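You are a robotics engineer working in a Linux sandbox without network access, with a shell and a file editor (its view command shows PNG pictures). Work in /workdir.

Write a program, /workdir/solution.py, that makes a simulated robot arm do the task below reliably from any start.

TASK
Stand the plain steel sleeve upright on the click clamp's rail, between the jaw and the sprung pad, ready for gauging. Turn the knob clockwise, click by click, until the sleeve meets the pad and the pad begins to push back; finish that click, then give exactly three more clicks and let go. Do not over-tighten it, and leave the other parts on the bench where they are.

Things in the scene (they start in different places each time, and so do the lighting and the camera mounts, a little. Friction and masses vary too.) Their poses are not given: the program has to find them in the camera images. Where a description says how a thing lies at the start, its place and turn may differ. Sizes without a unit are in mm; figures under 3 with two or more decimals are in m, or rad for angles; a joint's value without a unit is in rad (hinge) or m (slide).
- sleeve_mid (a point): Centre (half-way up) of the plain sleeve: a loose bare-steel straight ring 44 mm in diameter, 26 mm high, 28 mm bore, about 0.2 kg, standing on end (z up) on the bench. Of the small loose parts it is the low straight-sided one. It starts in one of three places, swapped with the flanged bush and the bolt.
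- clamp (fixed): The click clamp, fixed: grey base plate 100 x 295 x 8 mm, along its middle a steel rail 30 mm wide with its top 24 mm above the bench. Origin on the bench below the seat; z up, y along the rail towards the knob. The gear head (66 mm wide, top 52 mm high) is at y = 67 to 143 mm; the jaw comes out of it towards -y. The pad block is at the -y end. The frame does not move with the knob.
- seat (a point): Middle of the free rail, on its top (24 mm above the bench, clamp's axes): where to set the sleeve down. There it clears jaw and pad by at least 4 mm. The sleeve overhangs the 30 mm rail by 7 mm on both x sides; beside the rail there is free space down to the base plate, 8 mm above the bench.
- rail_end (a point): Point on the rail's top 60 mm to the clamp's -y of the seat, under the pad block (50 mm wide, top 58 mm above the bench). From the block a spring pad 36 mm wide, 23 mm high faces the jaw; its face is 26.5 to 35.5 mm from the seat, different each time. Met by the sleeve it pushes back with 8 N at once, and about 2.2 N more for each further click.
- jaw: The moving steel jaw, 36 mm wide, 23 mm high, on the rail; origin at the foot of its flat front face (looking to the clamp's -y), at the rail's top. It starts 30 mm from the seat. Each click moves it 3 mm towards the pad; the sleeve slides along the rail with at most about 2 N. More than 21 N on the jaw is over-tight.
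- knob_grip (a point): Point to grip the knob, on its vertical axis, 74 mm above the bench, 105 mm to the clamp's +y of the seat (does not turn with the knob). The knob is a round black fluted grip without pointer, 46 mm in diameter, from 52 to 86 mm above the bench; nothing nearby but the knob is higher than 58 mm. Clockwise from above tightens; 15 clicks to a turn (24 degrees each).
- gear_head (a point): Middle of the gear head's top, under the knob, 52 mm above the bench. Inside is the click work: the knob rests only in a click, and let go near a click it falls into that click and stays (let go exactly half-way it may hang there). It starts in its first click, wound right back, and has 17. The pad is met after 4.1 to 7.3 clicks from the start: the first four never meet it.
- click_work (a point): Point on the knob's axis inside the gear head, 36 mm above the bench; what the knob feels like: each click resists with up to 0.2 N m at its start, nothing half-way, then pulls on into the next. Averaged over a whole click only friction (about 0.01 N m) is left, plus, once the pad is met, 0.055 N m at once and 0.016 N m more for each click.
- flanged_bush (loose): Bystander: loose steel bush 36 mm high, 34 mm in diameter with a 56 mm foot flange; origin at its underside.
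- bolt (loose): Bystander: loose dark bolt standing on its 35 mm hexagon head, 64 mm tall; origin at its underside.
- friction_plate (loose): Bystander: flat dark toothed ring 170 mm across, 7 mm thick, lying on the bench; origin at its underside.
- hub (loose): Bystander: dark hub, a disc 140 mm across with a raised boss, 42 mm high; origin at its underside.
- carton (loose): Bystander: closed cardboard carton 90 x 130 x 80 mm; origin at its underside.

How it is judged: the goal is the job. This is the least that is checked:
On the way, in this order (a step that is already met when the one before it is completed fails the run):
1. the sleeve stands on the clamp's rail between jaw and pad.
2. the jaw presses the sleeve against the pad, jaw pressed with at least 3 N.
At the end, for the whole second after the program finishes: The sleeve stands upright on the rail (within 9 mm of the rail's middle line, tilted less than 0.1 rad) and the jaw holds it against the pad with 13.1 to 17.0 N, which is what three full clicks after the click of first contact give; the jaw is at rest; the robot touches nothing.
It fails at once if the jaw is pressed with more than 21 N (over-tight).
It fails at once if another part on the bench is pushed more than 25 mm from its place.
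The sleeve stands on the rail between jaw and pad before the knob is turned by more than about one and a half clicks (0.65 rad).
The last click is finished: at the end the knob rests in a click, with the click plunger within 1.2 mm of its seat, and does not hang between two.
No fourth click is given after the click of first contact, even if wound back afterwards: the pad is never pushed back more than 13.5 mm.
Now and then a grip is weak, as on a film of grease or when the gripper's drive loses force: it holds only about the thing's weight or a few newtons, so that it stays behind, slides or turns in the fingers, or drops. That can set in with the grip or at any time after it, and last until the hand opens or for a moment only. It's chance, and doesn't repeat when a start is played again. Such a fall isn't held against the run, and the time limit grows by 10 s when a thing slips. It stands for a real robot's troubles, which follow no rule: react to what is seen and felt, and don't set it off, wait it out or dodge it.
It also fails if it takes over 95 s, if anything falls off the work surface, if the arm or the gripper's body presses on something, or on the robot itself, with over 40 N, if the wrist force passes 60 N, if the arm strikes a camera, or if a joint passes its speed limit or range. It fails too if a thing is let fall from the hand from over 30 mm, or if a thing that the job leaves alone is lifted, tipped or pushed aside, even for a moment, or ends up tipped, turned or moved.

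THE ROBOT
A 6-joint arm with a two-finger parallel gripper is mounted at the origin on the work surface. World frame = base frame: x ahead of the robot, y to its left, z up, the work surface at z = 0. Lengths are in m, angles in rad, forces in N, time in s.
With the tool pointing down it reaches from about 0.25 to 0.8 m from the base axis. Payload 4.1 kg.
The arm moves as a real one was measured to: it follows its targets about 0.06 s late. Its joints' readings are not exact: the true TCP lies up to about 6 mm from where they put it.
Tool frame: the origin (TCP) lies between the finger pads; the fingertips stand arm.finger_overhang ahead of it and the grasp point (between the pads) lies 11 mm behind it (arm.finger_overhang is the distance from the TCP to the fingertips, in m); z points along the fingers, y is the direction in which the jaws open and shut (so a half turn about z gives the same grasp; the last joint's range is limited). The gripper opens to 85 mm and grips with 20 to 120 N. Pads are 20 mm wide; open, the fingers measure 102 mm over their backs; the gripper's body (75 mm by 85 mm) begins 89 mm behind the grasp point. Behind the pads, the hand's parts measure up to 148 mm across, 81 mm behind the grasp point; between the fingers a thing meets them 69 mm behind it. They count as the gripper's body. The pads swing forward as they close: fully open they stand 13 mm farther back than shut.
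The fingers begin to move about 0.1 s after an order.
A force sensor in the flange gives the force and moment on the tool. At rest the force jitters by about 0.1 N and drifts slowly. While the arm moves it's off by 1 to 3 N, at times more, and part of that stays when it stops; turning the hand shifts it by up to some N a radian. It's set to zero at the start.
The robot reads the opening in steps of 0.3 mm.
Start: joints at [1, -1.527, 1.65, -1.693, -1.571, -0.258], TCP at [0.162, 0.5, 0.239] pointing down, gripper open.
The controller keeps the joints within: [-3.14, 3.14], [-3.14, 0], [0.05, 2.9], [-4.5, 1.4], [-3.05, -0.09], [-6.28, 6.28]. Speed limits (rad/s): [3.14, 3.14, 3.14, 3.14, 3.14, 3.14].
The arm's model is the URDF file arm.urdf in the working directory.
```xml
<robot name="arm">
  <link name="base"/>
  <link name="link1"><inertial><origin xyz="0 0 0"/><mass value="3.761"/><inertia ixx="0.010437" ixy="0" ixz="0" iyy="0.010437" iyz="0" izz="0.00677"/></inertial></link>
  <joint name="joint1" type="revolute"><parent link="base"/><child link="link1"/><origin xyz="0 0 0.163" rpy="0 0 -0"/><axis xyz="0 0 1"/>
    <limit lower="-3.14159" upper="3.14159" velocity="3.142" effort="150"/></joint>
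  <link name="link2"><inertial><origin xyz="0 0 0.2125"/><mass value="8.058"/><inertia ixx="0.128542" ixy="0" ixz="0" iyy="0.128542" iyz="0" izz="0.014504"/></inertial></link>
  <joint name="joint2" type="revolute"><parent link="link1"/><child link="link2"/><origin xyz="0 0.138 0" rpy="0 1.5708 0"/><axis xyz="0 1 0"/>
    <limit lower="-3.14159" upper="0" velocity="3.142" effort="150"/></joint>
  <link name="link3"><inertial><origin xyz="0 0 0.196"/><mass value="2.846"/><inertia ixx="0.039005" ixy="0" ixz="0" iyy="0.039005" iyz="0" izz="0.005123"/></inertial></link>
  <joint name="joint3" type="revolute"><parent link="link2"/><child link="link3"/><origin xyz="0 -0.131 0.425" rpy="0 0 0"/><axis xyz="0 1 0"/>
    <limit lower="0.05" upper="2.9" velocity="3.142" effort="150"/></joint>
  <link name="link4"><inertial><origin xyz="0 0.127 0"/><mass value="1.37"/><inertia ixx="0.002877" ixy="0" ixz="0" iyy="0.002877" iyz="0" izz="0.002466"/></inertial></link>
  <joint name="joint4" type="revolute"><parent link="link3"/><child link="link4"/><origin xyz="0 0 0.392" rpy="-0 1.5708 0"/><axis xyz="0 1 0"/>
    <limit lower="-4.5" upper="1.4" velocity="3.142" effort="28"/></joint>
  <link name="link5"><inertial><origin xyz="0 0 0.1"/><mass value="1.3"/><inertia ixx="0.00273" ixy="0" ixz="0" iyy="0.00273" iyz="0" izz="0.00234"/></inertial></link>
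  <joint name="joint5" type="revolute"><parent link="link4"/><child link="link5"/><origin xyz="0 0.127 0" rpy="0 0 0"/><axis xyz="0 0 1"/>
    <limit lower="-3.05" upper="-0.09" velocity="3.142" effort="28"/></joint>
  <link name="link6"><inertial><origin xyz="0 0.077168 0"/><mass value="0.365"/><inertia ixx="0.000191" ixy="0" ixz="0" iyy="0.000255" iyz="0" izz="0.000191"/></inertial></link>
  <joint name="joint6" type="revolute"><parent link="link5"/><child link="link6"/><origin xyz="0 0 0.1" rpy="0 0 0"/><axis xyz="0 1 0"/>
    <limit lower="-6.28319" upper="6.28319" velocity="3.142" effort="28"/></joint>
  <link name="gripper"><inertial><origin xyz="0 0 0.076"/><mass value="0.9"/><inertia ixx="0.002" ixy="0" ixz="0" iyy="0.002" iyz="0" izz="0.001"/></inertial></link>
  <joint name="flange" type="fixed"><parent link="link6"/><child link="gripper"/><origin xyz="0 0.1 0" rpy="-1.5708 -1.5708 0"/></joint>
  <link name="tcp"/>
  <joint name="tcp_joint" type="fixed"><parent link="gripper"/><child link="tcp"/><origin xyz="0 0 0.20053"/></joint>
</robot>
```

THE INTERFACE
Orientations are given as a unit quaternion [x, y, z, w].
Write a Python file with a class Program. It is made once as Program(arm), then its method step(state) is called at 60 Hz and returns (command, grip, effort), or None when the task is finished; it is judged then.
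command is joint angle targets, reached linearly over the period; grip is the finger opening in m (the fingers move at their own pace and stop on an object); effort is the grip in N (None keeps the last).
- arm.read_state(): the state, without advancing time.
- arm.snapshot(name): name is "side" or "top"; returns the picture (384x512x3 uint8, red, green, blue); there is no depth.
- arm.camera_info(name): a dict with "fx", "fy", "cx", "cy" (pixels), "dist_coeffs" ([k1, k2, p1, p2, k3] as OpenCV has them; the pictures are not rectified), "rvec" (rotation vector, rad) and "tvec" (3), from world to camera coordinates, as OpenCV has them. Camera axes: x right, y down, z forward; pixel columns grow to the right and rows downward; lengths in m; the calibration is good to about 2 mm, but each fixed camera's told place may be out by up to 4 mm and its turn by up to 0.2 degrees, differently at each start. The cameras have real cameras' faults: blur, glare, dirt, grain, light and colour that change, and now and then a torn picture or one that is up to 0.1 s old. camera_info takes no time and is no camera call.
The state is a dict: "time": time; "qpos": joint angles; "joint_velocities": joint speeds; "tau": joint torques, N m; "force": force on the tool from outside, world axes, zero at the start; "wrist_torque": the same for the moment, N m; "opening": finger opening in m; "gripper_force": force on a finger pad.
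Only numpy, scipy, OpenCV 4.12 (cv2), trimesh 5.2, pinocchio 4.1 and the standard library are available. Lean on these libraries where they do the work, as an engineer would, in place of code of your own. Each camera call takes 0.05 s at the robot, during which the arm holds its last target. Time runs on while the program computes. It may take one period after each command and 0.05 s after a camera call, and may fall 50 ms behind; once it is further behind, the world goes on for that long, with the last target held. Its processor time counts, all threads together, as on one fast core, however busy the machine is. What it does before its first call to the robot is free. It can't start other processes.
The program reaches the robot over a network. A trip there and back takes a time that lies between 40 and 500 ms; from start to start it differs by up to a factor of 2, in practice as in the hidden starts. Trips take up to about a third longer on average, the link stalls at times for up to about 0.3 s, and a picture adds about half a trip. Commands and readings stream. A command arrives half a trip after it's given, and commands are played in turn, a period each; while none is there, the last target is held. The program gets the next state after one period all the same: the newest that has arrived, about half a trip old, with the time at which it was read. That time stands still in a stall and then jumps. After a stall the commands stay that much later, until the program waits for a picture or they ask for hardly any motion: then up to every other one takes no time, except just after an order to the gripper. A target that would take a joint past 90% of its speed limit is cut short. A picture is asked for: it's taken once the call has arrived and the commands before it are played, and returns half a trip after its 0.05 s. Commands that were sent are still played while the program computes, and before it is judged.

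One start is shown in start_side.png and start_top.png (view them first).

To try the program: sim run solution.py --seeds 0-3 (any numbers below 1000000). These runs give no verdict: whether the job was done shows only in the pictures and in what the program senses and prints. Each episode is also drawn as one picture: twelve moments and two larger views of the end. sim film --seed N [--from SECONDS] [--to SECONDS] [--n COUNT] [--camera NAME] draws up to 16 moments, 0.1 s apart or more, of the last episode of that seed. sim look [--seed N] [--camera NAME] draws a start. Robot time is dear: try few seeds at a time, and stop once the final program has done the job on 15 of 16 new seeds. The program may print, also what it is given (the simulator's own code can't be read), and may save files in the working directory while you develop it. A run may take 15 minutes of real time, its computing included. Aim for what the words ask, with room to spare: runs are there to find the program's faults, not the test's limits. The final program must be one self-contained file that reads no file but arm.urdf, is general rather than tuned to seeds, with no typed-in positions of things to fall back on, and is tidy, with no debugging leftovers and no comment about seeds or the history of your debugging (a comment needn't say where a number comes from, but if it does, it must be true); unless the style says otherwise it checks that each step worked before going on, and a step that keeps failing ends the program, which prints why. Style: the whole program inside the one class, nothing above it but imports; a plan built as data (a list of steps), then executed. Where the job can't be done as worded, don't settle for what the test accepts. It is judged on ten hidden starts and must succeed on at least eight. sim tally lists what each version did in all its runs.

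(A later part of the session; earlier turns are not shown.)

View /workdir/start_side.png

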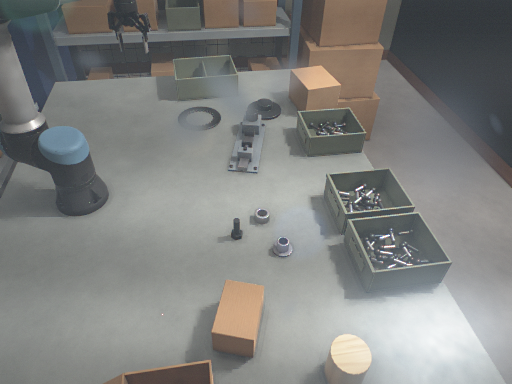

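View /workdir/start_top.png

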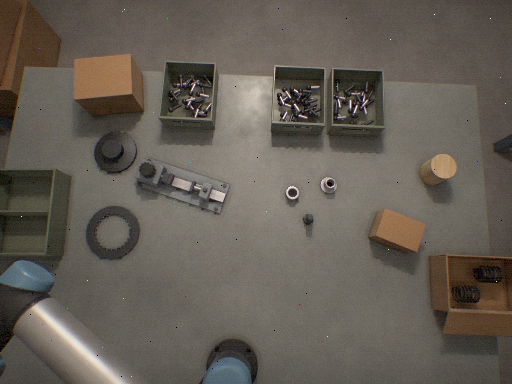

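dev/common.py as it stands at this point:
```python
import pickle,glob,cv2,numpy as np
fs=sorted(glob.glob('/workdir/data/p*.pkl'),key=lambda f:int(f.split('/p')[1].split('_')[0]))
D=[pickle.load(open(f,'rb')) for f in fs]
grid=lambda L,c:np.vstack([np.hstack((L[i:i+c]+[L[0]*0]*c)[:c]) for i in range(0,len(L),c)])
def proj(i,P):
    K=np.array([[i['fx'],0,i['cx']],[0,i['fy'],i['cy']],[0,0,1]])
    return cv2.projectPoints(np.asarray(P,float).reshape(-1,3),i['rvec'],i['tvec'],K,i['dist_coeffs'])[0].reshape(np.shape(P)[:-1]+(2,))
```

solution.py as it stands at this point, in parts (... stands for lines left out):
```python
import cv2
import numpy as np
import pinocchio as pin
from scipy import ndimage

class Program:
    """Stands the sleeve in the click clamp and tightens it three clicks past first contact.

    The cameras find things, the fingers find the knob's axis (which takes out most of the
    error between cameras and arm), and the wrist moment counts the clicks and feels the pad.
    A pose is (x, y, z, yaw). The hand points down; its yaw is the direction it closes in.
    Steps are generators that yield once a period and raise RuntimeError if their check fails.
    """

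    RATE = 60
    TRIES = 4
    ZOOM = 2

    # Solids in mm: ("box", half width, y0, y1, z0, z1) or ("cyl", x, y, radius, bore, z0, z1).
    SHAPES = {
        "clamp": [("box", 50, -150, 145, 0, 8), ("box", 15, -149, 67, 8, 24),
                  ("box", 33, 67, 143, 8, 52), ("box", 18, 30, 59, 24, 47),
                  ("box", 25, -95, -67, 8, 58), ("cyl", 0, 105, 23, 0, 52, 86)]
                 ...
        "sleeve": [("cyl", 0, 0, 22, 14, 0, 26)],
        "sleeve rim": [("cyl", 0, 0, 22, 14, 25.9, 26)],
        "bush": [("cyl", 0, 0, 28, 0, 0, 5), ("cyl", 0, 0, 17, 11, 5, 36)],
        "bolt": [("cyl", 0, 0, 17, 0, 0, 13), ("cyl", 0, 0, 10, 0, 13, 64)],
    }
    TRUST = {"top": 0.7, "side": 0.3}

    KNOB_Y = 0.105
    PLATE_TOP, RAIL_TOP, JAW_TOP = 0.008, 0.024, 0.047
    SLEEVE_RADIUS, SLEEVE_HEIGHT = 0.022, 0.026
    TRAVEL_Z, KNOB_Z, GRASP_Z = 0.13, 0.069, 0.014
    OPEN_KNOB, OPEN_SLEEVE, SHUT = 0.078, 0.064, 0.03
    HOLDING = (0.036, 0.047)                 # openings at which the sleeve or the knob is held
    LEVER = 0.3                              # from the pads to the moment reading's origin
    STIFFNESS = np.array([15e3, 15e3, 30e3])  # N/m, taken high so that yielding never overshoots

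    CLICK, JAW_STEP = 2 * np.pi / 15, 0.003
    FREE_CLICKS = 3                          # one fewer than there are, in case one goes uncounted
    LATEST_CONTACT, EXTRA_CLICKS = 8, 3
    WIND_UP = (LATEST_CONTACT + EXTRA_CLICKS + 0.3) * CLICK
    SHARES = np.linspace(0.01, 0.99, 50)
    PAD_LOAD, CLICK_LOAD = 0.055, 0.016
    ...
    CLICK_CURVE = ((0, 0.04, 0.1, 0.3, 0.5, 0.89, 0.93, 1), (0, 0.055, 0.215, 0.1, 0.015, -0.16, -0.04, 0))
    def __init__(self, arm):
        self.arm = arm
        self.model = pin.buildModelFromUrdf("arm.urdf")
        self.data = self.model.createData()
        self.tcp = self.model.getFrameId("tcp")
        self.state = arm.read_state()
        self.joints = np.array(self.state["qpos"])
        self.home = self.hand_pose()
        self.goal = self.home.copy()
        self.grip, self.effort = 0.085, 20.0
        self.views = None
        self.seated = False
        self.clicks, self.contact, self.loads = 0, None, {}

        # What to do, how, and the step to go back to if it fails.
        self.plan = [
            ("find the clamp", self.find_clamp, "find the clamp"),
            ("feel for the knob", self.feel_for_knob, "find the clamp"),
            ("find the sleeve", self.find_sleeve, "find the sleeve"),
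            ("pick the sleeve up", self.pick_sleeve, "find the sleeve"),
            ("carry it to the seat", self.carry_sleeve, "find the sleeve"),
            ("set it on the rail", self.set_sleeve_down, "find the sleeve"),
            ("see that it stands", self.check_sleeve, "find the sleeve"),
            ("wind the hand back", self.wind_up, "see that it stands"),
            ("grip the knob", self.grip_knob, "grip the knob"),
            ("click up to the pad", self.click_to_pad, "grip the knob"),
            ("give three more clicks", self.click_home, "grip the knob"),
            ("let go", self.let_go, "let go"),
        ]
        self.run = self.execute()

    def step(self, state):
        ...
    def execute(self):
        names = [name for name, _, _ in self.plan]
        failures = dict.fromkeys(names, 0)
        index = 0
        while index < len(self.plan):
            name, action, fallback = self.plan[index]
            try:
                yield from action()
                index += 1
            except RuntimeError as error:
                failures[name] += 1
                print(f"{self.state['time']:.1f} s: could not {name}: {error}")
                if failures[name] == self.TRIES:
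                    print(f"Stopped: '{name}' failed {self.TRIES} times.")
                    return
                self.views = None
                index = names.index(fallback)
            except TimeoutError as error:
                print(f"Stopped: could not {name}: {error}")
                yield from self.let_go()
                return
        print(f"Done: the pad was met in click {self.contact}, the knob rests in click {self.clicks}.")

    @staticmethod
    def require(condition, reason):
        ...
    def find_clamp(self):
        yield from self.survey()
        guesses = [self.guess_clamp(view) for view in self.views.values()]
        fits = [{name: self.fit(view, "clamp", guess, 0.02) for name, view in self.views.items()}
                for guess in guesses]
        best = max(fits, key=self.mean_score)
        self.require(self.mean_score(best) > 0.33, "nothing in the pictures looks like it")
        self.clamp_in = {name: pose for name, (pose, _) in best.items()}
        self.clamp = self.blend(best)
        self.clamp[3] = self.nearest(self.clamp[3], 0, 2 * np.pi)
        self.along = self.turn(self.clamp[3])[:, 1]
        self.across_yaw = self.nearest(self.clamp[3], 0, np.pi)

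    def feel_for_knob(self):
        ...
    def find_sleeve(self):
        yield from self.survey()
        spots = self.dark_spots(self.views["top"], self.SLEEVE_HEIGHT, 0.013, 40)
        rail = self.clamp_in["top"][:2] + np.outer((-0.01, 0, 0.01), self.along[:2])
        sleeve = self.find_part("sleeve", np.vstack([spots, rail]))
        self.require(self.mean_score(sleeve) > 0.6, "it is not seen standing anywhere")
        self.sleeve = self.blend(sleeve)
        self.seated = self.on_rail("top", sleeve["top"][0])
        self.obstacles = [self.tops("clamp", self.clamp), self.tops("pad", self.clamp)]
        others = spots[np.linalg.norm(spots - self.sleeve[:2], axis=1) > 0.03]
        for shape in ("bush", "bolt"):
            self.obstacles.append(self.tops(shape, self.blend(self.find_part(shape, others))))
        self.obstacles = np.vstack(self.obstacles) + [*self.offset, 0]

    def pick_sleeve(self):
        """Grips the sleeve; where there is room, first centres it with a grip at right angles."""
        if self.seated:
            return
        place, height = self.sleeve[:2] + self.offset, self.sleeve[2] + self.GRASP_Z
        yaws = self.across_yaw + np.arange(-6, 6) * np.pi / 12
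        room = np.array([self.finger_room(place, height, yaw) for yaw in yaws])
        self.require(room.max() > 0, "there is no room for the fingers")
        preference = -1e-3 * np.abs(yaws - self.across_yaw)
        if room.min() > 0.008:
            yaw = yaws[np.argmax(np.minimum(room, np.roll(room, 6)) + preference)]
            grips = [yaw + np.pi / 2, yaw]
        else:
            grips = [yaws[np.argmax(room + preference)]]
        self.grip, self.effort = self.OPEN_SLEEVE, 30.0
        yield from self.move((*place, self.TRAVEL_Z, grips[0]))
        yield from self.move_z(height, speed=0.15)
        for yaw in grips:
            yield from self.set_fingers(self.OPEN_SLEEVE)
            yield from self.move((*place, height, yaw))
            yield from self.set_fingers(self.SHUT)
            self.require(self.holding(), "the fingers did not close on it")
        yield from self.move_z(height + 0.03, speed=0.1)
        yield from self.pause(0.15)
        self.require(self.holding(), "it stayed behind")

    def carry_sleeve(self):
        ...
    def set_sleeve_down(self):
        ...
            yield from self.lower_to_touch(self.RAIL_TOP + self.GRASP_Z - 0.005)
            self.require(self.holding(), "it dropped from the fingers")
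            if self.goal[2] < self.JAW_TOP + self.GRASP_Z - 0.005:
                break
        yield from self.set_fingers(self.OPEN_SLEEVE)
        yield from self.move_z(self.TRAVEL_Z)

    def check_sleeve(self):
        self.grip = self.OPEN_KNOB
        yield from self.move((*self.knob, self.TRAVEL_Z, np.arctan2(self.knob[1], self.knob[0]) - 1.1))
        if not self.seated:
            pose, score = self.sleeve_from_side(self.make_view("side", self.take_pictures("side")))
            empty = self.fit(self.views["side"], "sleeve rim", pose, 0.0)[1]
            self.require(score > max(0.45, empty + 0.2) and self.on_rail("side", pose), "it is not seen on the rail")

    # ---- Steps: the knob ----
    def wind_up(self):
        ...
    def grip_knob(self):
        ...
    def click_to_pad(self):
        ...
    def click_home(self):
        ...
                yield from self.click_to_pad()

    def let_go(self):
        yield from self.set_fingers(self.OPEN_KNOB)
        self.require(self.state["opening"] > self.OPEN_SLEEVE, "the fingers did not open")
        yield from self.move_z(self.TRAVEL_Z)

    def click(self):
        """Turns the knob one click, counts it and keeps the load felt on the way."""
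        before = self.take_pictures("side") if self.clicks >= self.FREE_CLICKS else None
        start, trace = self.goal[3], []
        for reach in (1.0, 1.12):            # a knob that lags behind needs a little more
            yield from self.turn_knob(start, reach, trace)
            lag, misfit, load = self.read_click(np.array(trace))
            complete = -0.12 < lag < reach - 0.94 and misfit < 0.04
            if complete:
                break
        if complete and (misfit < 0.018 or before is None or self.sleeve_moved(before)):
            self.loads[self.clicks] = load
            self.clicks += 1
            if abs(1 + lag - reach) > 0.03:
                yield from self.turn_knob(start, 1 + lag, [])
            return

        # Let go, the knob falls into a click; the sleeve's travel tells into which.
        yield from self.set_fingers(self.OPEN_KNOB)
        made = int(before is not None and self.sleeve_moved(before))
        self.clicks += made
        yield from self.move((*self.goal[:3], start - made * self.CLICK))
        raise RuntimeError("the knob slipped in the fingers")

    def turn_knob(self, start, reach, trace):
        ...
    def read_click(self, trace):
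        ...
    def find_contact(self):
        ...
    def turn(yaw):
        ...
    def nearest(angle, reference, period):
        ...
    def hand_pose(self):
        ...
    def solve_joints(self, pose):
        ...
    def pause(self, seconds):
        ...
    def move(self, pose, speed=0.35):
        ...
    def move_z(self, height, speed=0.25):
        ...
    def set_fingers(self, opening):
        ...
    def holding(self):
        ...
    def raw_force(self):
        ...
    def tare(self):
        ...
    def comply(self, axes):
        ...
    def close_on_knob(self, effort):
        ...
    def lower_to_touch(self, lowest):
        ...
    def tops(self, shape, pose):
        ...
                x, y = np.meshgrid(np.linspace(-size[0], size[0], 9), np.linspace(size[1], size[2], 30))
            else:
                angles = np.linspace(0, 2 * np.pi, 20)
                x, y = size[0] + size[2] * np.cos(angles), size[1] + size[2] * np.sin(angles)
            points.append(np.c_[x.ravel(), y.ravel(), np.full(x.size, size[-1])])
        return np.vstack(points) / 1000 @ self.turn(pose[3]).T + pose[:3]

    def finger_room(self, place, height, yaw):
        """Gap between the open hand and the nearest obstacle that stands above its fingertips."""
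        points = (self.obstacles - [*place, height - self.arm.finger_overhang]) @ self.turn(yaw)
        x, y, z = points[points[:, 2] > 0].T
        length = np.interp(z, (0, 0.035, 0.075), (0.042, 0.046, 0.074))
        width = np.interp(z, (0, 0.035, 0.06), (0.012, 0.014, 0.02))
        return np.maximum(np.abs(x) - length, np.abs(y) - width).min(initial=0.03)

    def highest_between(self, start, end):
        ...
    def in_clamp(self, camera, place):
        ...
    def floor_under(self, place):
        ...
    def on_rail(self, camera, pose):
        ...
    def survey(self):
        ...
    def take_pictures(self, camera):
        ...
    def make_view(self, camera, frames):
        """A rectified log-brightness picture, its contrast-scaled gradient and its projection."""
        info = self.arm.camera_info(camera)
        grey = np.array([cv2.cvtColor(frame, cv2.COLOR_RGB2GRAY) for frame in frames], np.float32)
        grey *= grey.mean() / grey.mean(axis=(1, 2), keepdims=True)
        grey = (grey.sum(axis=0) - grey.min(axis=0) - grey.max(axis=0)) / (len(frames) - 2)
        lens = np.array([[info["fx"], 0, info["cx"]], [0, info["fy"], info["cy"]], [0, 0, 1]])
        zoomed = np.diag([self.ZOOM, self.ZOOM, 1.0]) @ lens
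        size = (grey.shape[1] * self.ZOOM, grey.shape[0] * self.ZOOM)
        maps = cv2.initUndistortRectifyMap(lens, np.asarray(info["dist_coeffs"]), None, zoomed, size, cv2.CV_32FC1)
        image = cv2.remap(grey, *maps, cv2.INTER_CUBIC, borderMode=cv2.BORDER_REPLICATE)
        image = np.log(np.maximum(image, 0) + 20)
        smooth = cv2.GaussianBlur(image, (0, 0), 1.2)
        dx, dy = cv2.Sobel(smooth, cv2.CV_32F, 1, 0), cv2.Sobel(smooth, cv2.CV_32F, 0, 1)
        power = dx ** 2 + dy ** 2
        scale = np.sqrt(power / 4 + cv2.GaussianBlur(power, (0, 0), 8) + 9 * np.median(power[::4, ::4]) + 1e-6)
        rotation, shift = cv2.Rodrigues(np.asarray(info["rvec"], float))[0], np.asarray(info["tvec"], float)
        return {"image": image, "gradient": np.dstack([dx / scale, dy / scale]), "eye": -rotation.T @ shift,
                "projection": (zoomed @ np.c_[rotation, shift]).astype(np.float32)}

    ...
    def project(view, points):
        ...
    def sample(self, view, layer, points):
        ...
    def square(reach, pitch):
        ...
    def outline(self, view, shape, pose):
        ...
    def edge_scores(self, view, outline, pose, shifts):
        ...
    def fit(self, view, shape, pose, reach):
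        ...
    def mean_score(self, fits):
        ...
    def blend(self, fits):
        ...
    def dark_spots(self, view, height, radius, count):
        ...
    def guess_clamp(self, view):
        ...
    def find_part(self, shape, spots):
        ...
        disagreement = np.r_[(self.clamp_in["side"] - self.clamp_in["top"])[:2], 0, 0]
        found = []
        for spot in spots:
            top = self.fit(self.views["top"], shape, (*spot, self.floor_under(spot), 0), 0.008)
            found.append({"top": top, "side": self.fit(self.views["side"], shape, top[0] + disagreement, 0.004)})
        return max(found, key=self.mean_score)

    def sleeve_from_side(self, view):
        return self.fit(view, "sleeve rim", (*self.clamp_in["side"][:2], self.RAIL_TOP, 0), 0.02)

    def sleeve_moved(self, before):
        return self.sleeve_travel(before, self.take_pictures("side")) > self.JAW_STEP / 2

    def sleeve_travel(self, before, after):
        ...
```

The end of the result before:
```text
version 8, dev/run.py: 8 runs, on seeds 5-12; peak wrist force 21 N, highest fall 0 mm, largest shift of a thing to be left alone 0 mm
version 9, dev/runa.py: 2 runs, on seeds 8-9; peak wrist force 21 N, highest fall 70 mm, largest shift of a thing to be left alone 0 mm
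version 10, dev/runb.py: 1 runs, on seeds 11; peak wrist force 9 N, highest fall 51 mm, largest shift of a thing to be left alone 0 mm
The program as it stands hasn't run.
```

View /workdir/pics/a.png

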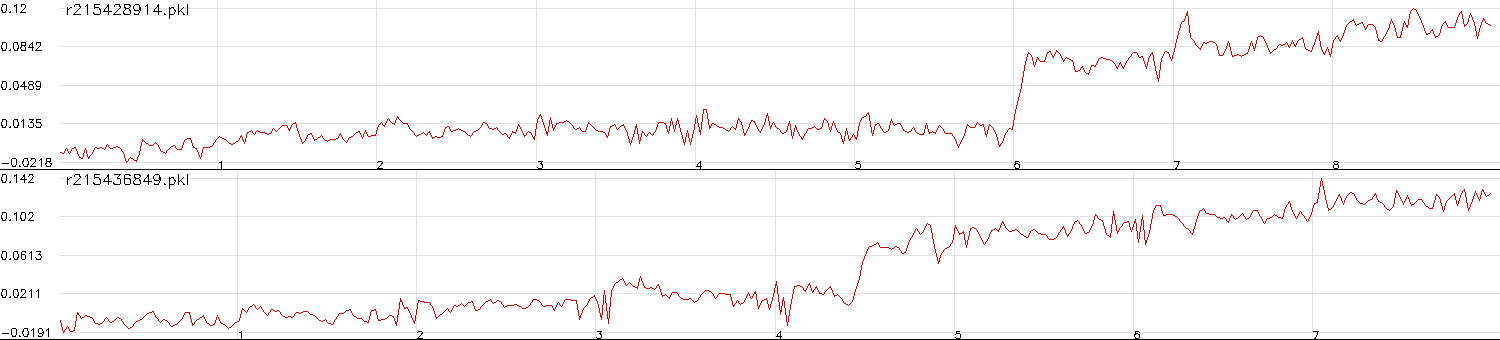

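```bash
cd /workdir; cat > dev/t7.py <<'E'
from common import *
import sys; sys.path.insert(0,'/workdir')
L=[]
X,Y=np.meshgrid(np.arange(.8,.25,-.002),np.arange(0,-.75,-.002),indexing='ij')
for d in D:
    im=np.median(d['top'],0).astype('u1'); px=proj(d['info']['top'],np.dstack([X,Y,X*0+.08])).astype('f4')
    o=cv2.remap(im,px,None,cv2.INTER_LINEAR)
    for v in range(0,400,50): o[v:v+1,::4]=255; o[::4,v:v+1]=255
    L.append(o)
cv2.imwrite('/workdir/pics/a.png',grid(L,4)[...,::-1])
E
python3 dev/t7.py
```

View /workdir/pics/a.png

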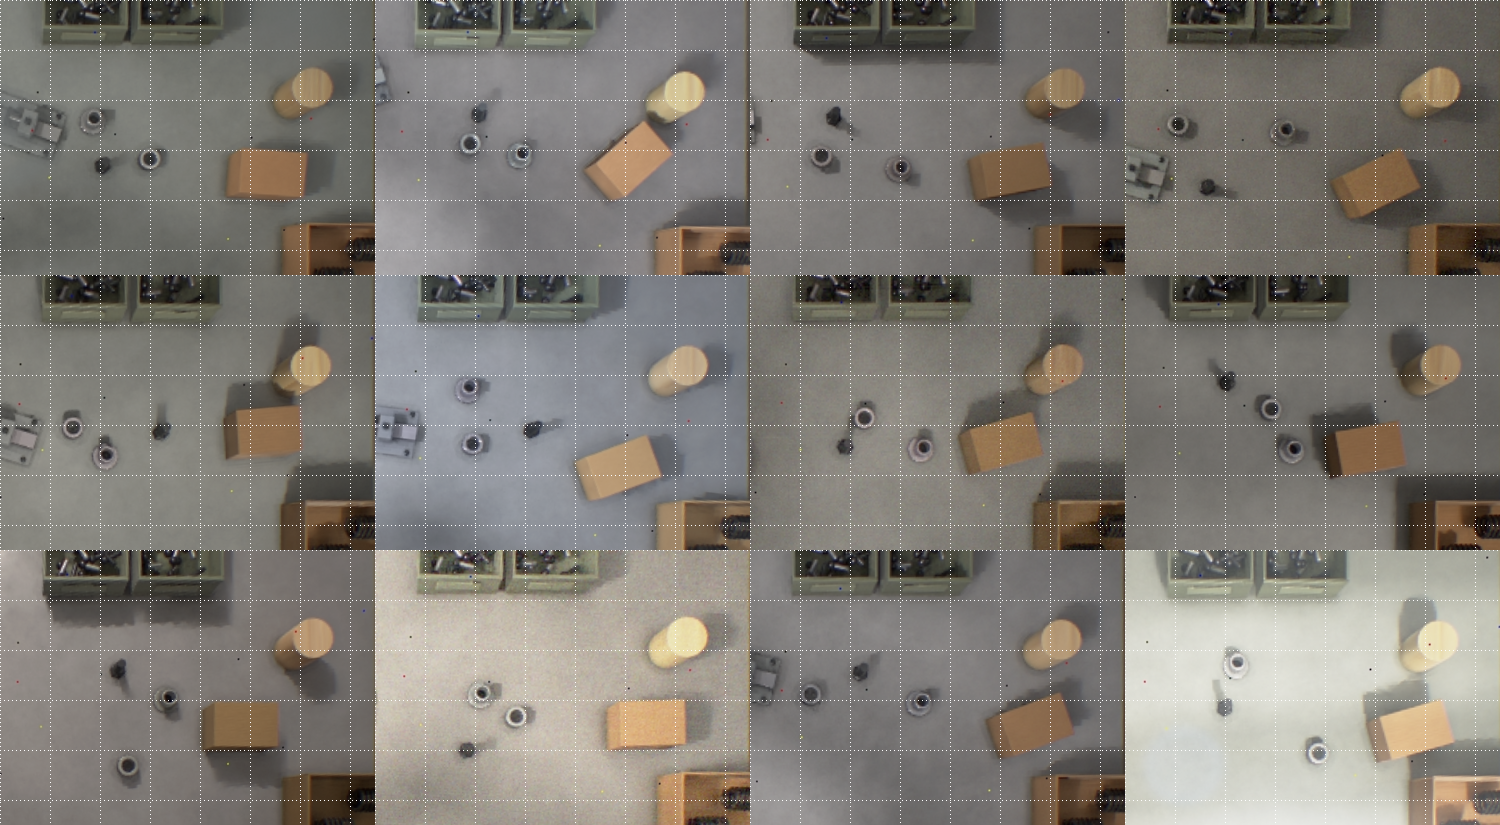

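```bash
cd /workdir; python3 - <<'E'
s=open('solution.py').read()
s=s.replace('''self.tops("pad", self.clamp)]''','''self.tops("pad", self.clamp), self.carton_tops()]''')
s=s.replace('''    def finger_room(''','''    def carton_tops(self):
        """Points on the top of cardboard-coloured things near the sleeve."""
        feet = self.square(0.2, 0.005)[None] + [*self.sleeve[:2], 0]
        tops = feet + [0, 0, self.CARTON_HEIGHT]
        warmth = np.minimum(*(self.sample(self.views["top"], "warmth", points) for points in (feet, tops)))
        return tops[warmth > np.median(warmth) + 0.2]

    def finger_room(''')
s=s.replace('''    TRAVEL_Z, KNOB_Z''','''    CARTON_HEIGHT = 0.08
    TRAVEL_Z, KNOB_Z''')
s=s.replace('''        image = cv2.remap(grey, *maps, cv2.INTER_CUBIC, borderMode=cv2.BORDER_REPLICATE)
''','''        colour = cv2.medianBlur(frames[-1], 5).astype(np.float32) + 10
        warmth = cv2.remap(np.log(colour[..., 0] / colour[..., 2]), *maps, cv2.INTER_LINEAR)
        image = cv2.remap(grey, *maps, cv2.INTER_CUBIC, borderMode=cv2.BORDER_REPLICATE)
''')
s=s.replace('''        return {"image": image, "gradient": np.dstack([dx / scale, dy / scale]), "eye": -rotation.T @ shift,
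                "projection"''','''        return {"image": image, "gradient": np.dstack([dx / scale, dy / scale]), "warmth": warmth,
                "eye": -rotation.T @ shift, "projection"''')
s=s.replace("A rectified log-brightness picture, its contrast-scaled gradient and its projection.","Rectified layers (log brightness, contrast-scaled gradient, red over blue) and the projection.")
s=s.replace('''        if room.min() > 0.008:
            yaw = yaws[np.argmax(np.minimum(room, np.roll(room, 6)) + preference)]
''','''        swept = np.min([np.roll(room, -step) for step in range(7)], axis=0)
        if swept.max() > 0.008:
            yaw = yaws[np.argmax(swept + preference)]
''')
s=s.replace('''    Steps are generators that yield once a period and raise RuntimeError if their check fails.
''','''    Steps are generators that yield once a period. They raise RuntimeError if their check fails
    and another try may help, and TimeoutError if the pad is overdue and turning on is unsafe.
''')
s=s.replace('''np.arctan2(self.knob[1], self.knob[0]) - 1.1))
''','''yaw))
''').replace('''    def check_sleeve(self):
''','''    def check_sleeve(self):
        """Looks from the side, the hand waiting over the knob with its wrist free to wind back."""
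        yaw = np.arctan2(self.knob[1], self.knob[0]) - 1.1
''')
open('solution.py','w').write(s)
E
cat > dev/t8.py <<'E'
from common import *
import sys; sys.path.insert(0,'/workdir')
from solution import Program
L=[]
for d in D:
    p=Program.__new__(Program); p.arm=type('A',(),{'camera_info':staticmethod(lambda n:d['info'][n]),'finger_overhang':.008})
    p.views={n:p.make_view(n,d[n]) for n in('top','side')}; p.offset=np.zeros(2)
    list(p.find_clamp()); list(p.find_sleeve())
    print(round(p.mean_score({n:p.fit(v,'clamp',p.clamp_in[n],.002) for n,v in p.views.items()}),2),[int(1e3*p.finger_room(p.sleeve[:2],.014,y)) for y in np.arange(12)*np.pi/12])
    im=cv2.resize(d['top'][0],None,fx=2,fy=2)
    for q in p.project(p.views['top'],p.obstacles).astype(int): im[q[1],q[0]]=(255,0,0)
    L.append(im[220:560,400:900])
cv2.imwrite('/workdir/pics/a.png',grid(L,3)[...,::-1])
E
python3 dev/t8.py
```

View /workdir/pics/a.png

```text
0.44 [30, 30, 30, 30, 30, 20, 26, 26, 19, 30, 30, 30]
0.52 [-3, 7, 21, 30, 30, 30, 30, 28, 17, 2, -4, -3]
0.51 [10, 21, 30, 30, 30, 30, 30, 30, 26, 11, 14, 15]
0.48 [20, 20, 30, 30, 30, 30, 30, 29, 24, 20, 23, 26]
0.47 [30, 22, 21, 18, 15, 19, 17, 18, 19, 23, 30, 30]
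0.5 [30, 30, 30, 30, 30, 30, 30, 30, 30, 30, 30, 30]
0.5 [11, 24, 30, 30, 30, 30, 27, 15, 0, -2, -1, -1]
0.54 [24, 30, 26, 30, 24, 30, 29, 30, 30, 30, 30, 30]
0.49 [30, 30, 30, 30, 30, 30, 30, 30, 30, 30, 30, 30]
0.44 [30, 26, 16, 20, 22, 19, 18, 30, 30, 30, 30, 30]
0.48 [30, 30, 26, 24, 25, 30, 25, 23, 28, 30, 30, 30]
0.53 [30, 30, 30, 30, 30, 30, 30, 30, 30, 30, 30, 30]
```

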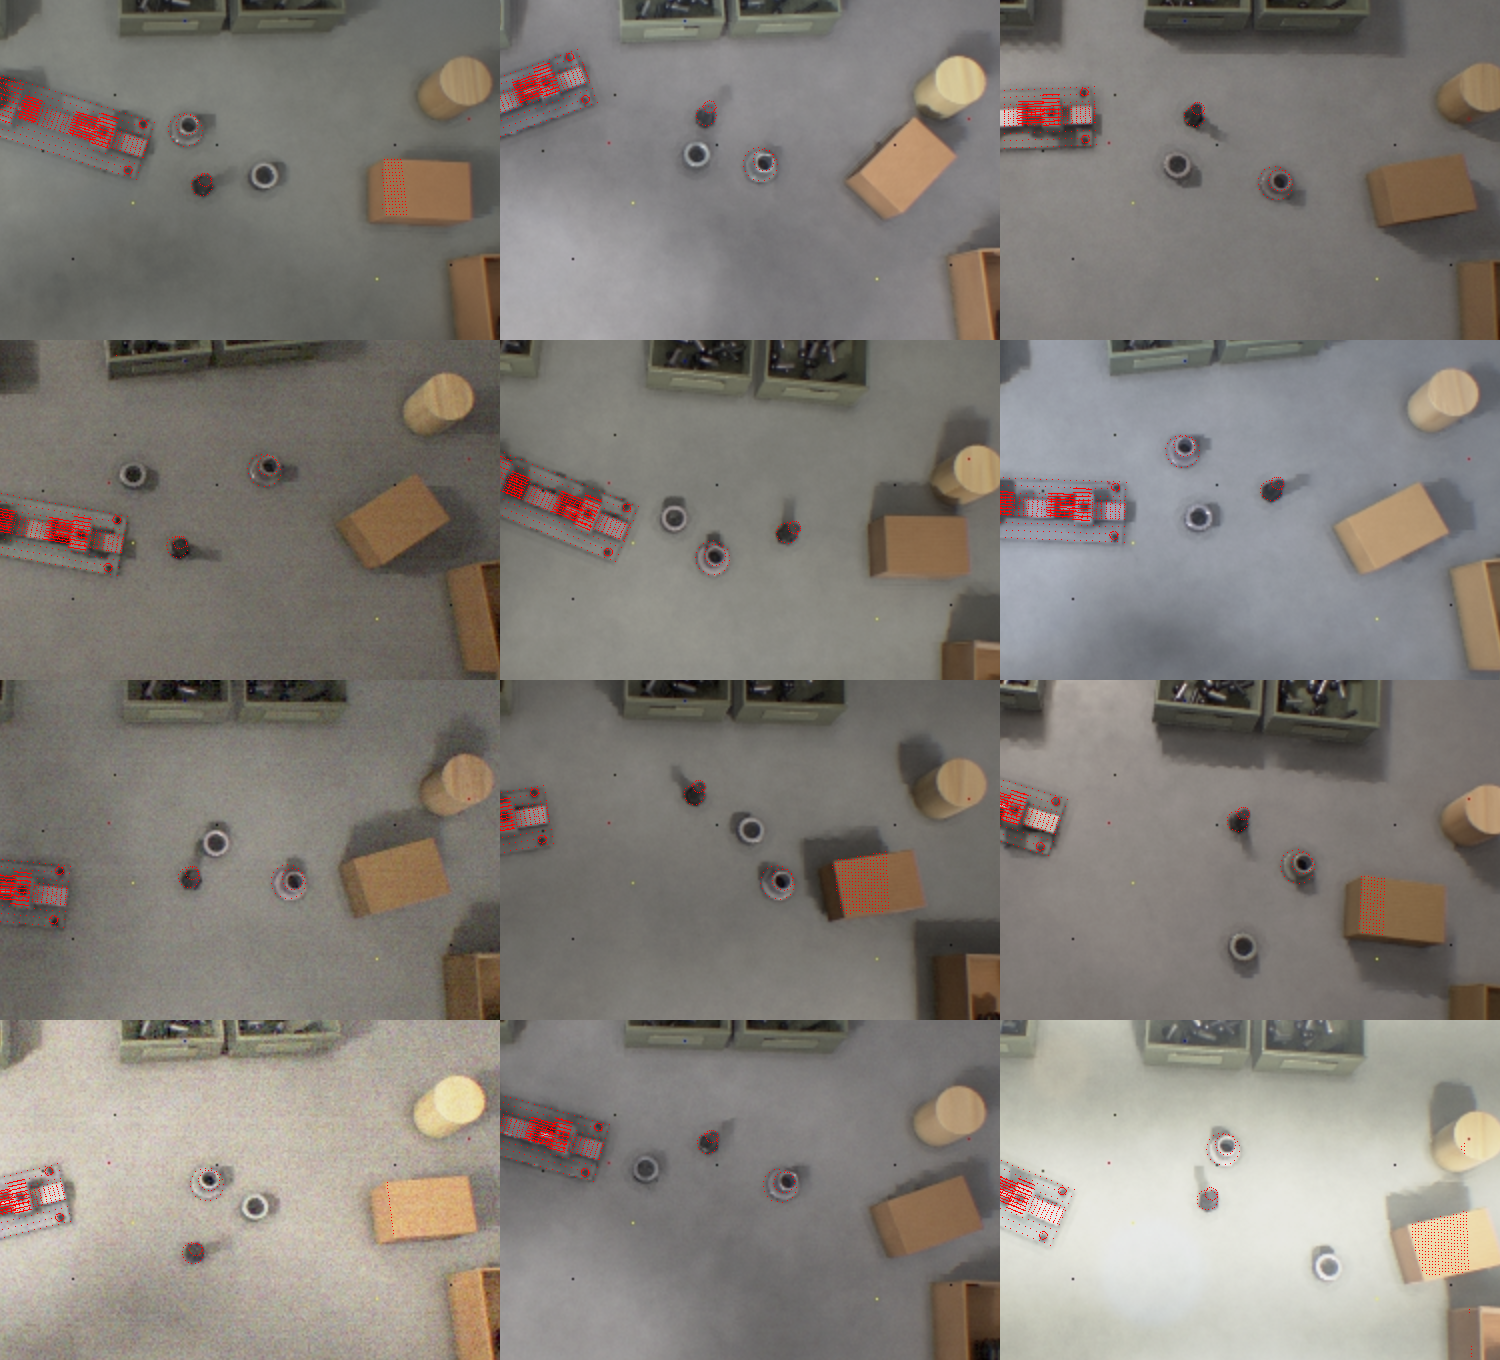

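```bash
cd /workdir; python3 - <<'E'
s=open('solution.py').read()
s=s.replace("np.median(warmth) + 0.2","np.median(warmth) + 0.15").replace("self.mean_score(best) > 0.33","self.mean_score(best) > 0.35")
s=s.replace('''            ("let go", self.let_go, "let go"),
''','''            ("let go", self.let_go, "let go"),
            ("see that it is clamped", self.check_result, "see that it is clamped"),
''')
s=s.replace('''    def click(self):
''','''    def check_result(self):
        yield from self.pause(0.2)
        pose, score = self.sleeve_from_side(self.make_view("side", self.take_pictures("side")))
        x, y = self.in_clamp("side", pose)
        self.require(score > 0.4 and abs(x) < 0.009 and abs(y - self.expected_y()) < 0.008,
                     "the sleeve is not seen standing against the jaw")

    def click(self):
''')
s=s.replace('''        return self.fit(view, "sleeve rim", (*self.clamp_in["side"][:2], self.RAIL_TOP, 0), 0.02)
''','''        place = self.clamp_in["side"][:2] + self.expected_y() * self.along[:2]
        return self.fit(view, "sleeve rim", (*place, self.RAIL_TOP, 0), 0.014)
''').replace('''    def sleeve_from_side(''','''    def expected_y(self):
        """Where along the rail the sleeve should be after the clicks counted."""
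        return min(0.0, self.JAW_START - self.SLEEVE_RADIUS - self.clicks * self.JAW_STEP)

    def sleeve_from_side(''')
s=s.replace("    KNOB_Y = 0.105\n","    KNOB_Y, JAW_START = 0.105, 0.03\n")
s=s.replace('''the knob rests in click {self.clicks}.")
''','''the knob rests in click {self.clicks}.")
        print("Load by click, N m:", ", ".join(f"{n + 1}: {load.mean():.3f}" for n, load in self.loads.items()))
''')
open('solution.py','w').write(s)
E
sed -n 1,345p solution.py; awk 'length>120' solution.py
```

```text
import cv2
import numpy as np
import pinocchio as pin
from scipy import ndimage


class Program:
    """Stands the sleeve in the click clamp and tightens it three clicks past first contact.

    The cameras find things, the fingers find the knob's axis (which takes out most of the
    error between cameras and arm), and the wrist moment counts the clicks and feels the pad.
    A pose is (x, y, z, yaw). The hand points down; its yaw is the direction it closes in.
    Steps are generators that yield once a period. They raise RuntimeError if their check fails
    and another try may help, and TimeoutError if the pad is overdue and turning on is unsafe.
    """

    RATE = 60
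    TRIES = 4
    ZOOM = 2

    # Solids in mm: ("box", half width, y0, y1, z0, z1) or ("cyl", x, y, radius, bore, z0, z1).
    SHAPES = {
        "clamp": [("box", 50, -150, 145, 0, 8), ("box", 15, -149, 67, 8, 24),
                  ("box", 33, 67, 143, 8, 52), ("box", 18, 30, 59, 24, 47),
                  ("box", 25, -95, -67, 8, 58), ("cyl", 0, 105, 23, 0, 52, 86)]
                 + [("cyl", x, y, 6.5, 0, 8, 12) for x in (-40, 40) for y in (-133, 132)],
        "pad": [("box", 18, -67, -27, 24, 47)],
        "knob": [("cyl", 0, 0, 22.5, 0, 52, 86)],
        "sleeve": [("cyl", 0, 0, 22, 14, 0, 26)],
        "sleeve rim": [("cyl", 0, 0, 22, 14, 25.9, 26)],
        "bush": [("cyl", 0, 0, 28, 0, 0, 5), ("cyl", 0, 0, 17, 11, 5, 36)],
        "bolt": [("cyl", 0, 0, 17, 0, 0, 13), ("cyl", 0, 0, 10, 0, 13, 64)],
    }
    TRUST = {"top": 0.7, "side": 0.3}

    KNOB_Y, JAW_START = 0.105, 0.03
    PLATE_TOP, RAIL_TOP, JAW_TOP = 0.008, 0.024, 0.047
    SLEEVE_RADIUS, SLEEVE_HEIGHT = 0.022, 0.026
    CARTON_HEIGHT = 0.08
    TRAVEL_Z, KNOB_Z, GRASP_Z = 0.13, 0.069, 0.014
    OPEN_KNOB, OPEN_SLEEVE, SHUT = 0.078, 0.064, 0.03
    HOLDING = (0.036, 0.047)                 # openings at which the sleeve or the knob is held
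    LEVER = 0.3                              # from the pads to the moment reading's origin
    STIFFNESS = np.array([15e3, 15e3, 30e3])  # N/m, taken high so that yielding never overshoots

    CLICK, JAW_STEP = 2 * np.pi / 15, 0.003
    FREE_CLICKS = 3                          # one fewer than there are, in case one goes uncounted
    LATEST_CONTACT, EXTRA_CLICKS = 8, 3
    WIND_UP = (LATEST_CONTACT + EXTRA_CLICKS + 0.3) * CLICK
    SHARES = np.linspace(0.01, 0.99, 50)
    PAD_LOAD, CLICK_LOAD = 0.055, 0.016
    # The moment (N m) that an unloaded click takes, against the share of it turned.
    CLICK_CURVE = ((0, 0.04, 0.1, 0.3, 0.5, 0.89, 0.93, 1), (0, 0.055, 0.215, 0.1, 0.015, -0.16, -0.04, 0))

    def __init__(self, arm):
        self.arm = arm
        self.model = pin.buildModelFromUrdf("arm.urdf")
        self.data = self.model.createData()
        self.tcp = self.model.getFrameId("tcp")
        self.state = arm.read_state()
        self.joints = np.array(self.state["qpos"])
        self.home = self.hand_pose()
        self.goal = self.home.copy()
        self.grip, self.effort = 0.085, 20.0
        self.views = None
        self.seated = False
        self.clicks, self.contact, self.loads = 0, None, {}

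        # What to do, how, and the step to go back to if it fails.
        self.plan = [
            ("find the clamp", self.find_clamp, "find the clamp"),
            ("feel for the knob", self.feel_for_knob, "find the clamp"),
            ("find the sleeve", self.find_sleeve, "find the sleeve"),
            ("pick the sleeve up", self.pick_sleeve, "find the sleeve"),
            ("carry it to the seat", self.carry_sleeve, "find the sleeve"),
            ("set it on the rail", self.set_sleeve_down, "find the sleeve"),
            ("see that it stands", self.check_sleeve, "find the sleeve"),
            ("wind the hand back", self.wind_up, "see that it stands"),
            ("grip the knob", self.grip_knob, "grip the knob"),
            ("click up to the pad", self.click_to_pad, "grip the knob"),
            ("give three more clicks", self.click_home, "grip the knob"),
            ("let go", self.let_go, "let go"),
            ("see that it is clamped", self.check_result, "see that it is clamped"),
        ]
        self.run = self.execute()

    def step(self, state):
        self.state = state
        try:
            next(self.run)
        except StopIteration:
            return None
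        self.joints = self.solve_joints(self.goal)
        return self.joints, self.grip, self.effort

    def execute(self):
        names = [name for name, _, _ in self.plan]
        failures = dict.fromkeys(names, 0)
        index = 0
        while index < len(self.plan):
            name, action, fallback = self.plan[index]
            try:
                yield from action()
                index += 1
            except RuntimeError as error:
                failures[name] += 1
                print(f"{self.state['time']:.1f} s: could not {name}: {error}")
                if failures[name] == self.TRIES:
                    print(f"Stopped: '{name}' failed {self.TRIES} times.")
                    return
                self.views = None
                index = names.index(fallback)
            except TimeoutError as error:
                print(f"Stopped: could not {name}: {error}")
                yield from self.let_go()
                return
        print(f"Done: the pad was met in click {self.contact}, the knob rests in click {self.clicks}.")
        print("Load by click, N m:", ", ".join(f"{n + 1}: {load.mean():.3f}" for n, load in self.loads.items()))

    @staticmethod
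    def require(condition, reason):
        if not condition:
            raise RuntimeError(reason)

    # ---- Steps: the clamp and the sleeve ----

    def find_clamp(self):
        yield from self.survey()
        guesses = [self.guess_clamp(view) for view in self.views.values()]
        fits = [{name: self.fit(view, "clamp", guess, 0.02) for name, view in self.views.items()}
                for guess in guesses]
        best = max(fits, key=self.mean_score)
        self.require(self.mean_score(best) > 0.35, "nothing in the pictures looks like it")
        self.clamp_in = {name: pose for name, (pose, _) in best.items()}
        self.clamp = self.blend(best)
        self.clamp[3] = self.nearest(self.clamp[3], 0, 2 * np.pi)
        self.along = self.turn(self.clamp[3])[:, 1]
        self.across_yaw = self.nearest(self.clamp[3], 0, np.pi)

    def feel_for_knob(self):
        """Centres the hand on the knob in two directions, without turning the knob."""
        seen = self.clamp[:3] + self.KNOB_Y * self.along
        self.grip = self.OPEN_KNOB
        yield from self.move((*seen[:2], self.TRAVEL_Z, self.across_yaw + np.pi / 2))
        yield from self.move_z(self.KNOB_Z + 0.003)
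        for yaw in (self.goal[3], self.across_yaw):
            yield from self.move((*self.goal[:3], yaw))
            yield from self.close_on_knob(20.0)
            self.knob = self.hand_pose()[:2]
            yield from self.set_fingers(self.OPEN_KNOB)
        self.offset = self.knob - seen[:2]
        yield from self.move_z(self.TRAVEL_Z)

    def find_sleeve(self):
        yield from self.survey()
        spots = self.dark_spots(self.views["top"], self.SLEEVE_HEIGHT, 0.013, 40)
        rail = self.clamp_in["top"][:2] + np.outer((-0.01, 0, 0.01), self.along[:2])
        sleeve = self.find_part("sleeve", np.vstack([spots, rail]))
        self.require(self.mean_score(sleeve) > 0.6, "it is not seen standing anywhere")
        self.sleeve = self.blend(sleeve)
        self.seated = self.on_rail("top", sleeve["top"][0])
        self.obstacles = [self.tops("clamp", self.clamp), self.tops("pad", self.clamp), self.carton_tops()]
        others = spots[np.linalg.norm(spots - self.sleeve[:2], axis=1) > 0.03]
        for shape in ("bush", "bolt"):
            self.obstacles.append(self.tops(shape, self.blend(self.find_part(shape, others))))
        self.obstacles = np.vstack(self.obstacles) + [*self.offset, 0]

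    def pick_sleeve(self):
        """Grips the sleeve; where there is room, first centres it with a grip at right angles."""
        if self.seated:
            return
        place, height = self.sleeve[:2] + self.offset, self.sleeve[2] + self.GRASP_Z
        yaws = self.across_yaw + np.arange(-6, 6) * np.pi / 12
        room = np.array([self.finger_room(place, height, yaw) for yaw in yaws])
        self.require(room.max() > 0, "there is no room for the fingers")
        preference = -1e-3 * np.abs(yaws - self.across_yaw)
        swept = np.min([np.roll(room, -step) for step in range(7)], axis=0)
        if swept.max() > 0.008:
            yaw = yaws[np.argmax(swept + preference)]
            grips = [yaw + np.pi / 2, yaw]
        else:
            grips = [yaws[np.argmax(room + preference)]]
        self.grip, self.effort = self.OPEN_SLEEVE, 30.0
        yield from self.move((*place, self.TRAVEL_Z, grips[0]))
        yield from self.move_z(height, speed=0.15)
        for yaw in grips:
            yield from self.set_fingers(self.OPEN_SLEEVE)
            yield from self.move((*place, height, yaw))
            yield from self.set_fingers(self.SHUT)
            self.require(self.holding(), "the fingers did not close on it")
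        yield from self.move_z(height + 0.03, speed=0.1)
        yield from self.pause(0.15)
        self.require(self.holding(), "it stayed behind")

    def carry_sleeve(self):
        """Brings the sleeve over the seat from the side, no higher than the way demands."""
        if self.seated:
            return
        seat = self.knob - (self.KNOB_Y - 0.001) * self.along[:2]
        aside = self.turn(self.across_yaw)[:2, 0] * 0.11
        for place in (seat - aside, seat):
            height = self.highest_between(self.goal[:2], place) + 0.022 + self.GRASP_Z
            if height > self.goal[2]:
                yield from self.move_z(height)
            yield from self.move((*place, self.goal[2], self.across_yaw), speed=0.2)
            self.require(self.holding(), "it dropped on the way")

    def set_sleeve_down(self):
        """Lowers the sleeve by feel, shifting along the rail if it lands on jaw or pad."""
        if self.seated:
            return
        seat, above = self.goal[:2].copy(), self.JAW_TOP + self.GRASP_Z + 0.005
        for shift in (0, 0.0035, -0.0035, 0):
            yield from self.move_z(above, speed=0.1)
            yield from self.move((*(seat + shift * self.along[:2]), above, self.goal[3]))
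            yield from self.lower_to_touch(self.RAIL_TOP + self.GRASP_Z - 0.005)
            self.require(self.holding(), "it dropped from the fingers")
            if self.goal[2] < self.JAW_TOP + self.GRASP_Z - 0.005:
                break
        yield from self.set_fingers(self.OPEN_SLEEVE)
        yield from self.move_z(self.TRAVEL_Z)

    def check_sleeve(self):
        """Looks from the side, the hand waiting over the knob with its wrist free to wind back."""
        yaw = np.arctan2(self.knob[1], self.knob[0]) - 1.1
        self.grip = self.OPEN_KNOB
        yield from self.move((*self.knob, self.TRAVEL_Z, yaw))
        if not self.seated:
            pose, score = self.sleeve_from_side(self.make_view("side", self.take_pictures("side")))
            empty = self.fit(self.views["side"], "sleeve rim", pose, 0.0)[1]
            self.require(score > max(0.45, empty + 0.2) and self.on_rail("side", pose), "it is not seen on the rail")

    # ---- Steps: the knob ----

    def wind_up(self):
        """Turns the empty hand back through all that it may turn, learning the moment's offset."""
        readings = []
        for _ in self.move(self.goal + [0, 0, 0, self.WIND_UP]):
            readings.append((self.hand_pose()[3], self.state["wrist_torque"][2]))
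            yield
        yaws, moments = np.array(readings).T
        self.idle_moment = np.polynomial.Polynomial.fit(yaws, moments, 5)
        self.require(np.std(moments - self.idle_moment(yaws)) < 0.02, "the moment reading is unsteady")

    def grip_knob(self):
        yield from self.set_fingers(self.OPEN_KNOB)
        yield from self.move((*self.knob, self.KNOB_Z, self.goal[3]), speed=0.15)
        yield from self.close_on_knob(45.0)

    def click_to_pad(self):
        while self.contact is None:
            if self.clicks >= self.LATEST_CONTACT:
                raise TimeoutError("the pad was not felt in any click where it can be")
            yield from self.click()
            self.contact = self.find_contact()

    def click_home(self):
        while self.clicks < self.contact + self.EXTRA_CLICKS:
            yield from self.click()
            if sum(click >= self.contact for click in self.loads) == 1:
                self.contact = self.find_contact()   # the load must last through the next click
                yield from self.click_to_pad()

    def let_go(self):
        yield from self.set_fingers(self.OPEN_KNOB)
        self.require(self.state["opening"] > self.OPEN_SLEEVE, "the fingers did not open")
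        yield from self.move_z(self.TRAVEL_Z)

    def check_result(self):
        yield from self.pause(0.2)
        pose, score = self.sleeve_from_side(self.make_view("side", self.take_pictures("side")))
        x, y = self.in_clamp("side", pose)
        self.require(score > 0.4 and abs(x) < 0.009 and abs(y - self.expected_y()) < 0.008,
                     "the sleeve is not seen standing against the jaw")

    def click(self):
        """Turns the knob one click, counts it and keeps the load felt on the way."""
        before = self.take_pictures("side") if self.clicks >= self.FREE_CLICKS else None
        start, trace = self.goal[3], []
        for reach in (1.0, 1.12):            # a knob that lags behind needs a little more
            yield from self.turn_knob(start, reach, trace)
            lag, misfit, load = self.read_click(np.array(trace))
            complete = -0.12 < lag < reach - 0.94 and misfit < 0.04
            if complete:
                break
        if complete and (misfit < 0.018 or before is None or self.sleeve_moved(before)):
            self.loads[self.clicks] = load
            self.clicks += 1
            if abs(1 + lag - reach) > 0.03:
                yield from self.turn_knob(start, 1 + lag, [])
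            return

        # Let go, the knob falls into a click; the sleeve's travel tells into which.
        yield from self.set_fingers(self.OPEN_KNOB)
        made = int(before is not None and self.sleeve_moved(before))
        self.clicks += made
        yield from self.move((*self.goal[:3], start - made * self.CLICK))
        raise RuntimeError("the knob slipped in the fingers")

    def turn_knob(self, start, reach, trace):
        """Turns to so many clicks from the yaw given, adding (share turned, moment) to the trace."""
        first = (start - self.goal[3]) / self.CLICK
        periods = round((0.3 + 0.85 * abs(reach - first)) * self.RATE)
        arrived = 0
        for period in range(1, periods + 2 * self.RATE):
            eased = 0.5 - 0.5 * np.cos(np.pi * min(1, period / periods))
            self.goal[3] = start - (first + (reach - first) * eased) * self.CLICK
            self.comply(axes=2)
            yield
            yaw = self.hand_pose()[3]
            trace.append(((start - yaw) / self.CLICK, self.state["wrist_torque"][2] - self.idle_moment(yaw)))
            arrived += period >= periods and abs(trace[-1][0] - reach) < 0.012
            if arrived > 5:
                break

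    def read_click(self, trace):
        """Fits the click curve to a trace: the knob's lag, the misfit and the load over the click."""
        shares, first = np.unique(trace[:, 0].round(2), return_index=True)
        lags = np.linspace(-0.2, 0.25, 91)
        rests = trace[first, 1] - np.interp((shares - lags[:, None]) % 1, *self.CLICK_CURVE)
        misfits = rests[:, shares > 0.35].std(axis=1)
        best = misfits.argmin()
        return lags[best], misfits[best], np.interp(self.SHARES, shares - lags[best], rests[best])

    def find_contact(self):
        """The click in which the load steps up as the pad's does, or None if there is no such step.

        Only the last three clicks are compared, because the sensor drifts.
        """
        if len(self.loads) <= self.FREE_CLICKS:
            return None
        loads = np.array(list(self.loads.values()))
        loads = (loads[-3:] - loads[:self.FREE_CLICKS].mean(axis=0)).ravel()
        turned = np.add.outer(list(self.loads)[-3:], self.SHARES).ravel()
        onsets = np.arange(max(self.FREE_CLICKS, turned[0] + 0.49), self.clicks + 0.01, 0.02)
        beyond = turned - onsets[:, None]
        rests = loads - (beyond > 0) * (self.PAD_LOAD + self.CLICK_LOAD * beyond)
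        onset = onsets[np.abs(rests - np.median(rests, axis=1, keepdims=True)).mean(axis=1).argmin()]
        if onset > self.clicks - 0.25:
            return None
        return int(np.ceil(onset - 0.03))    # the fit marks the middle of the rise, not its start

    # ---- Motion and touch ----

    @staticmethod
```

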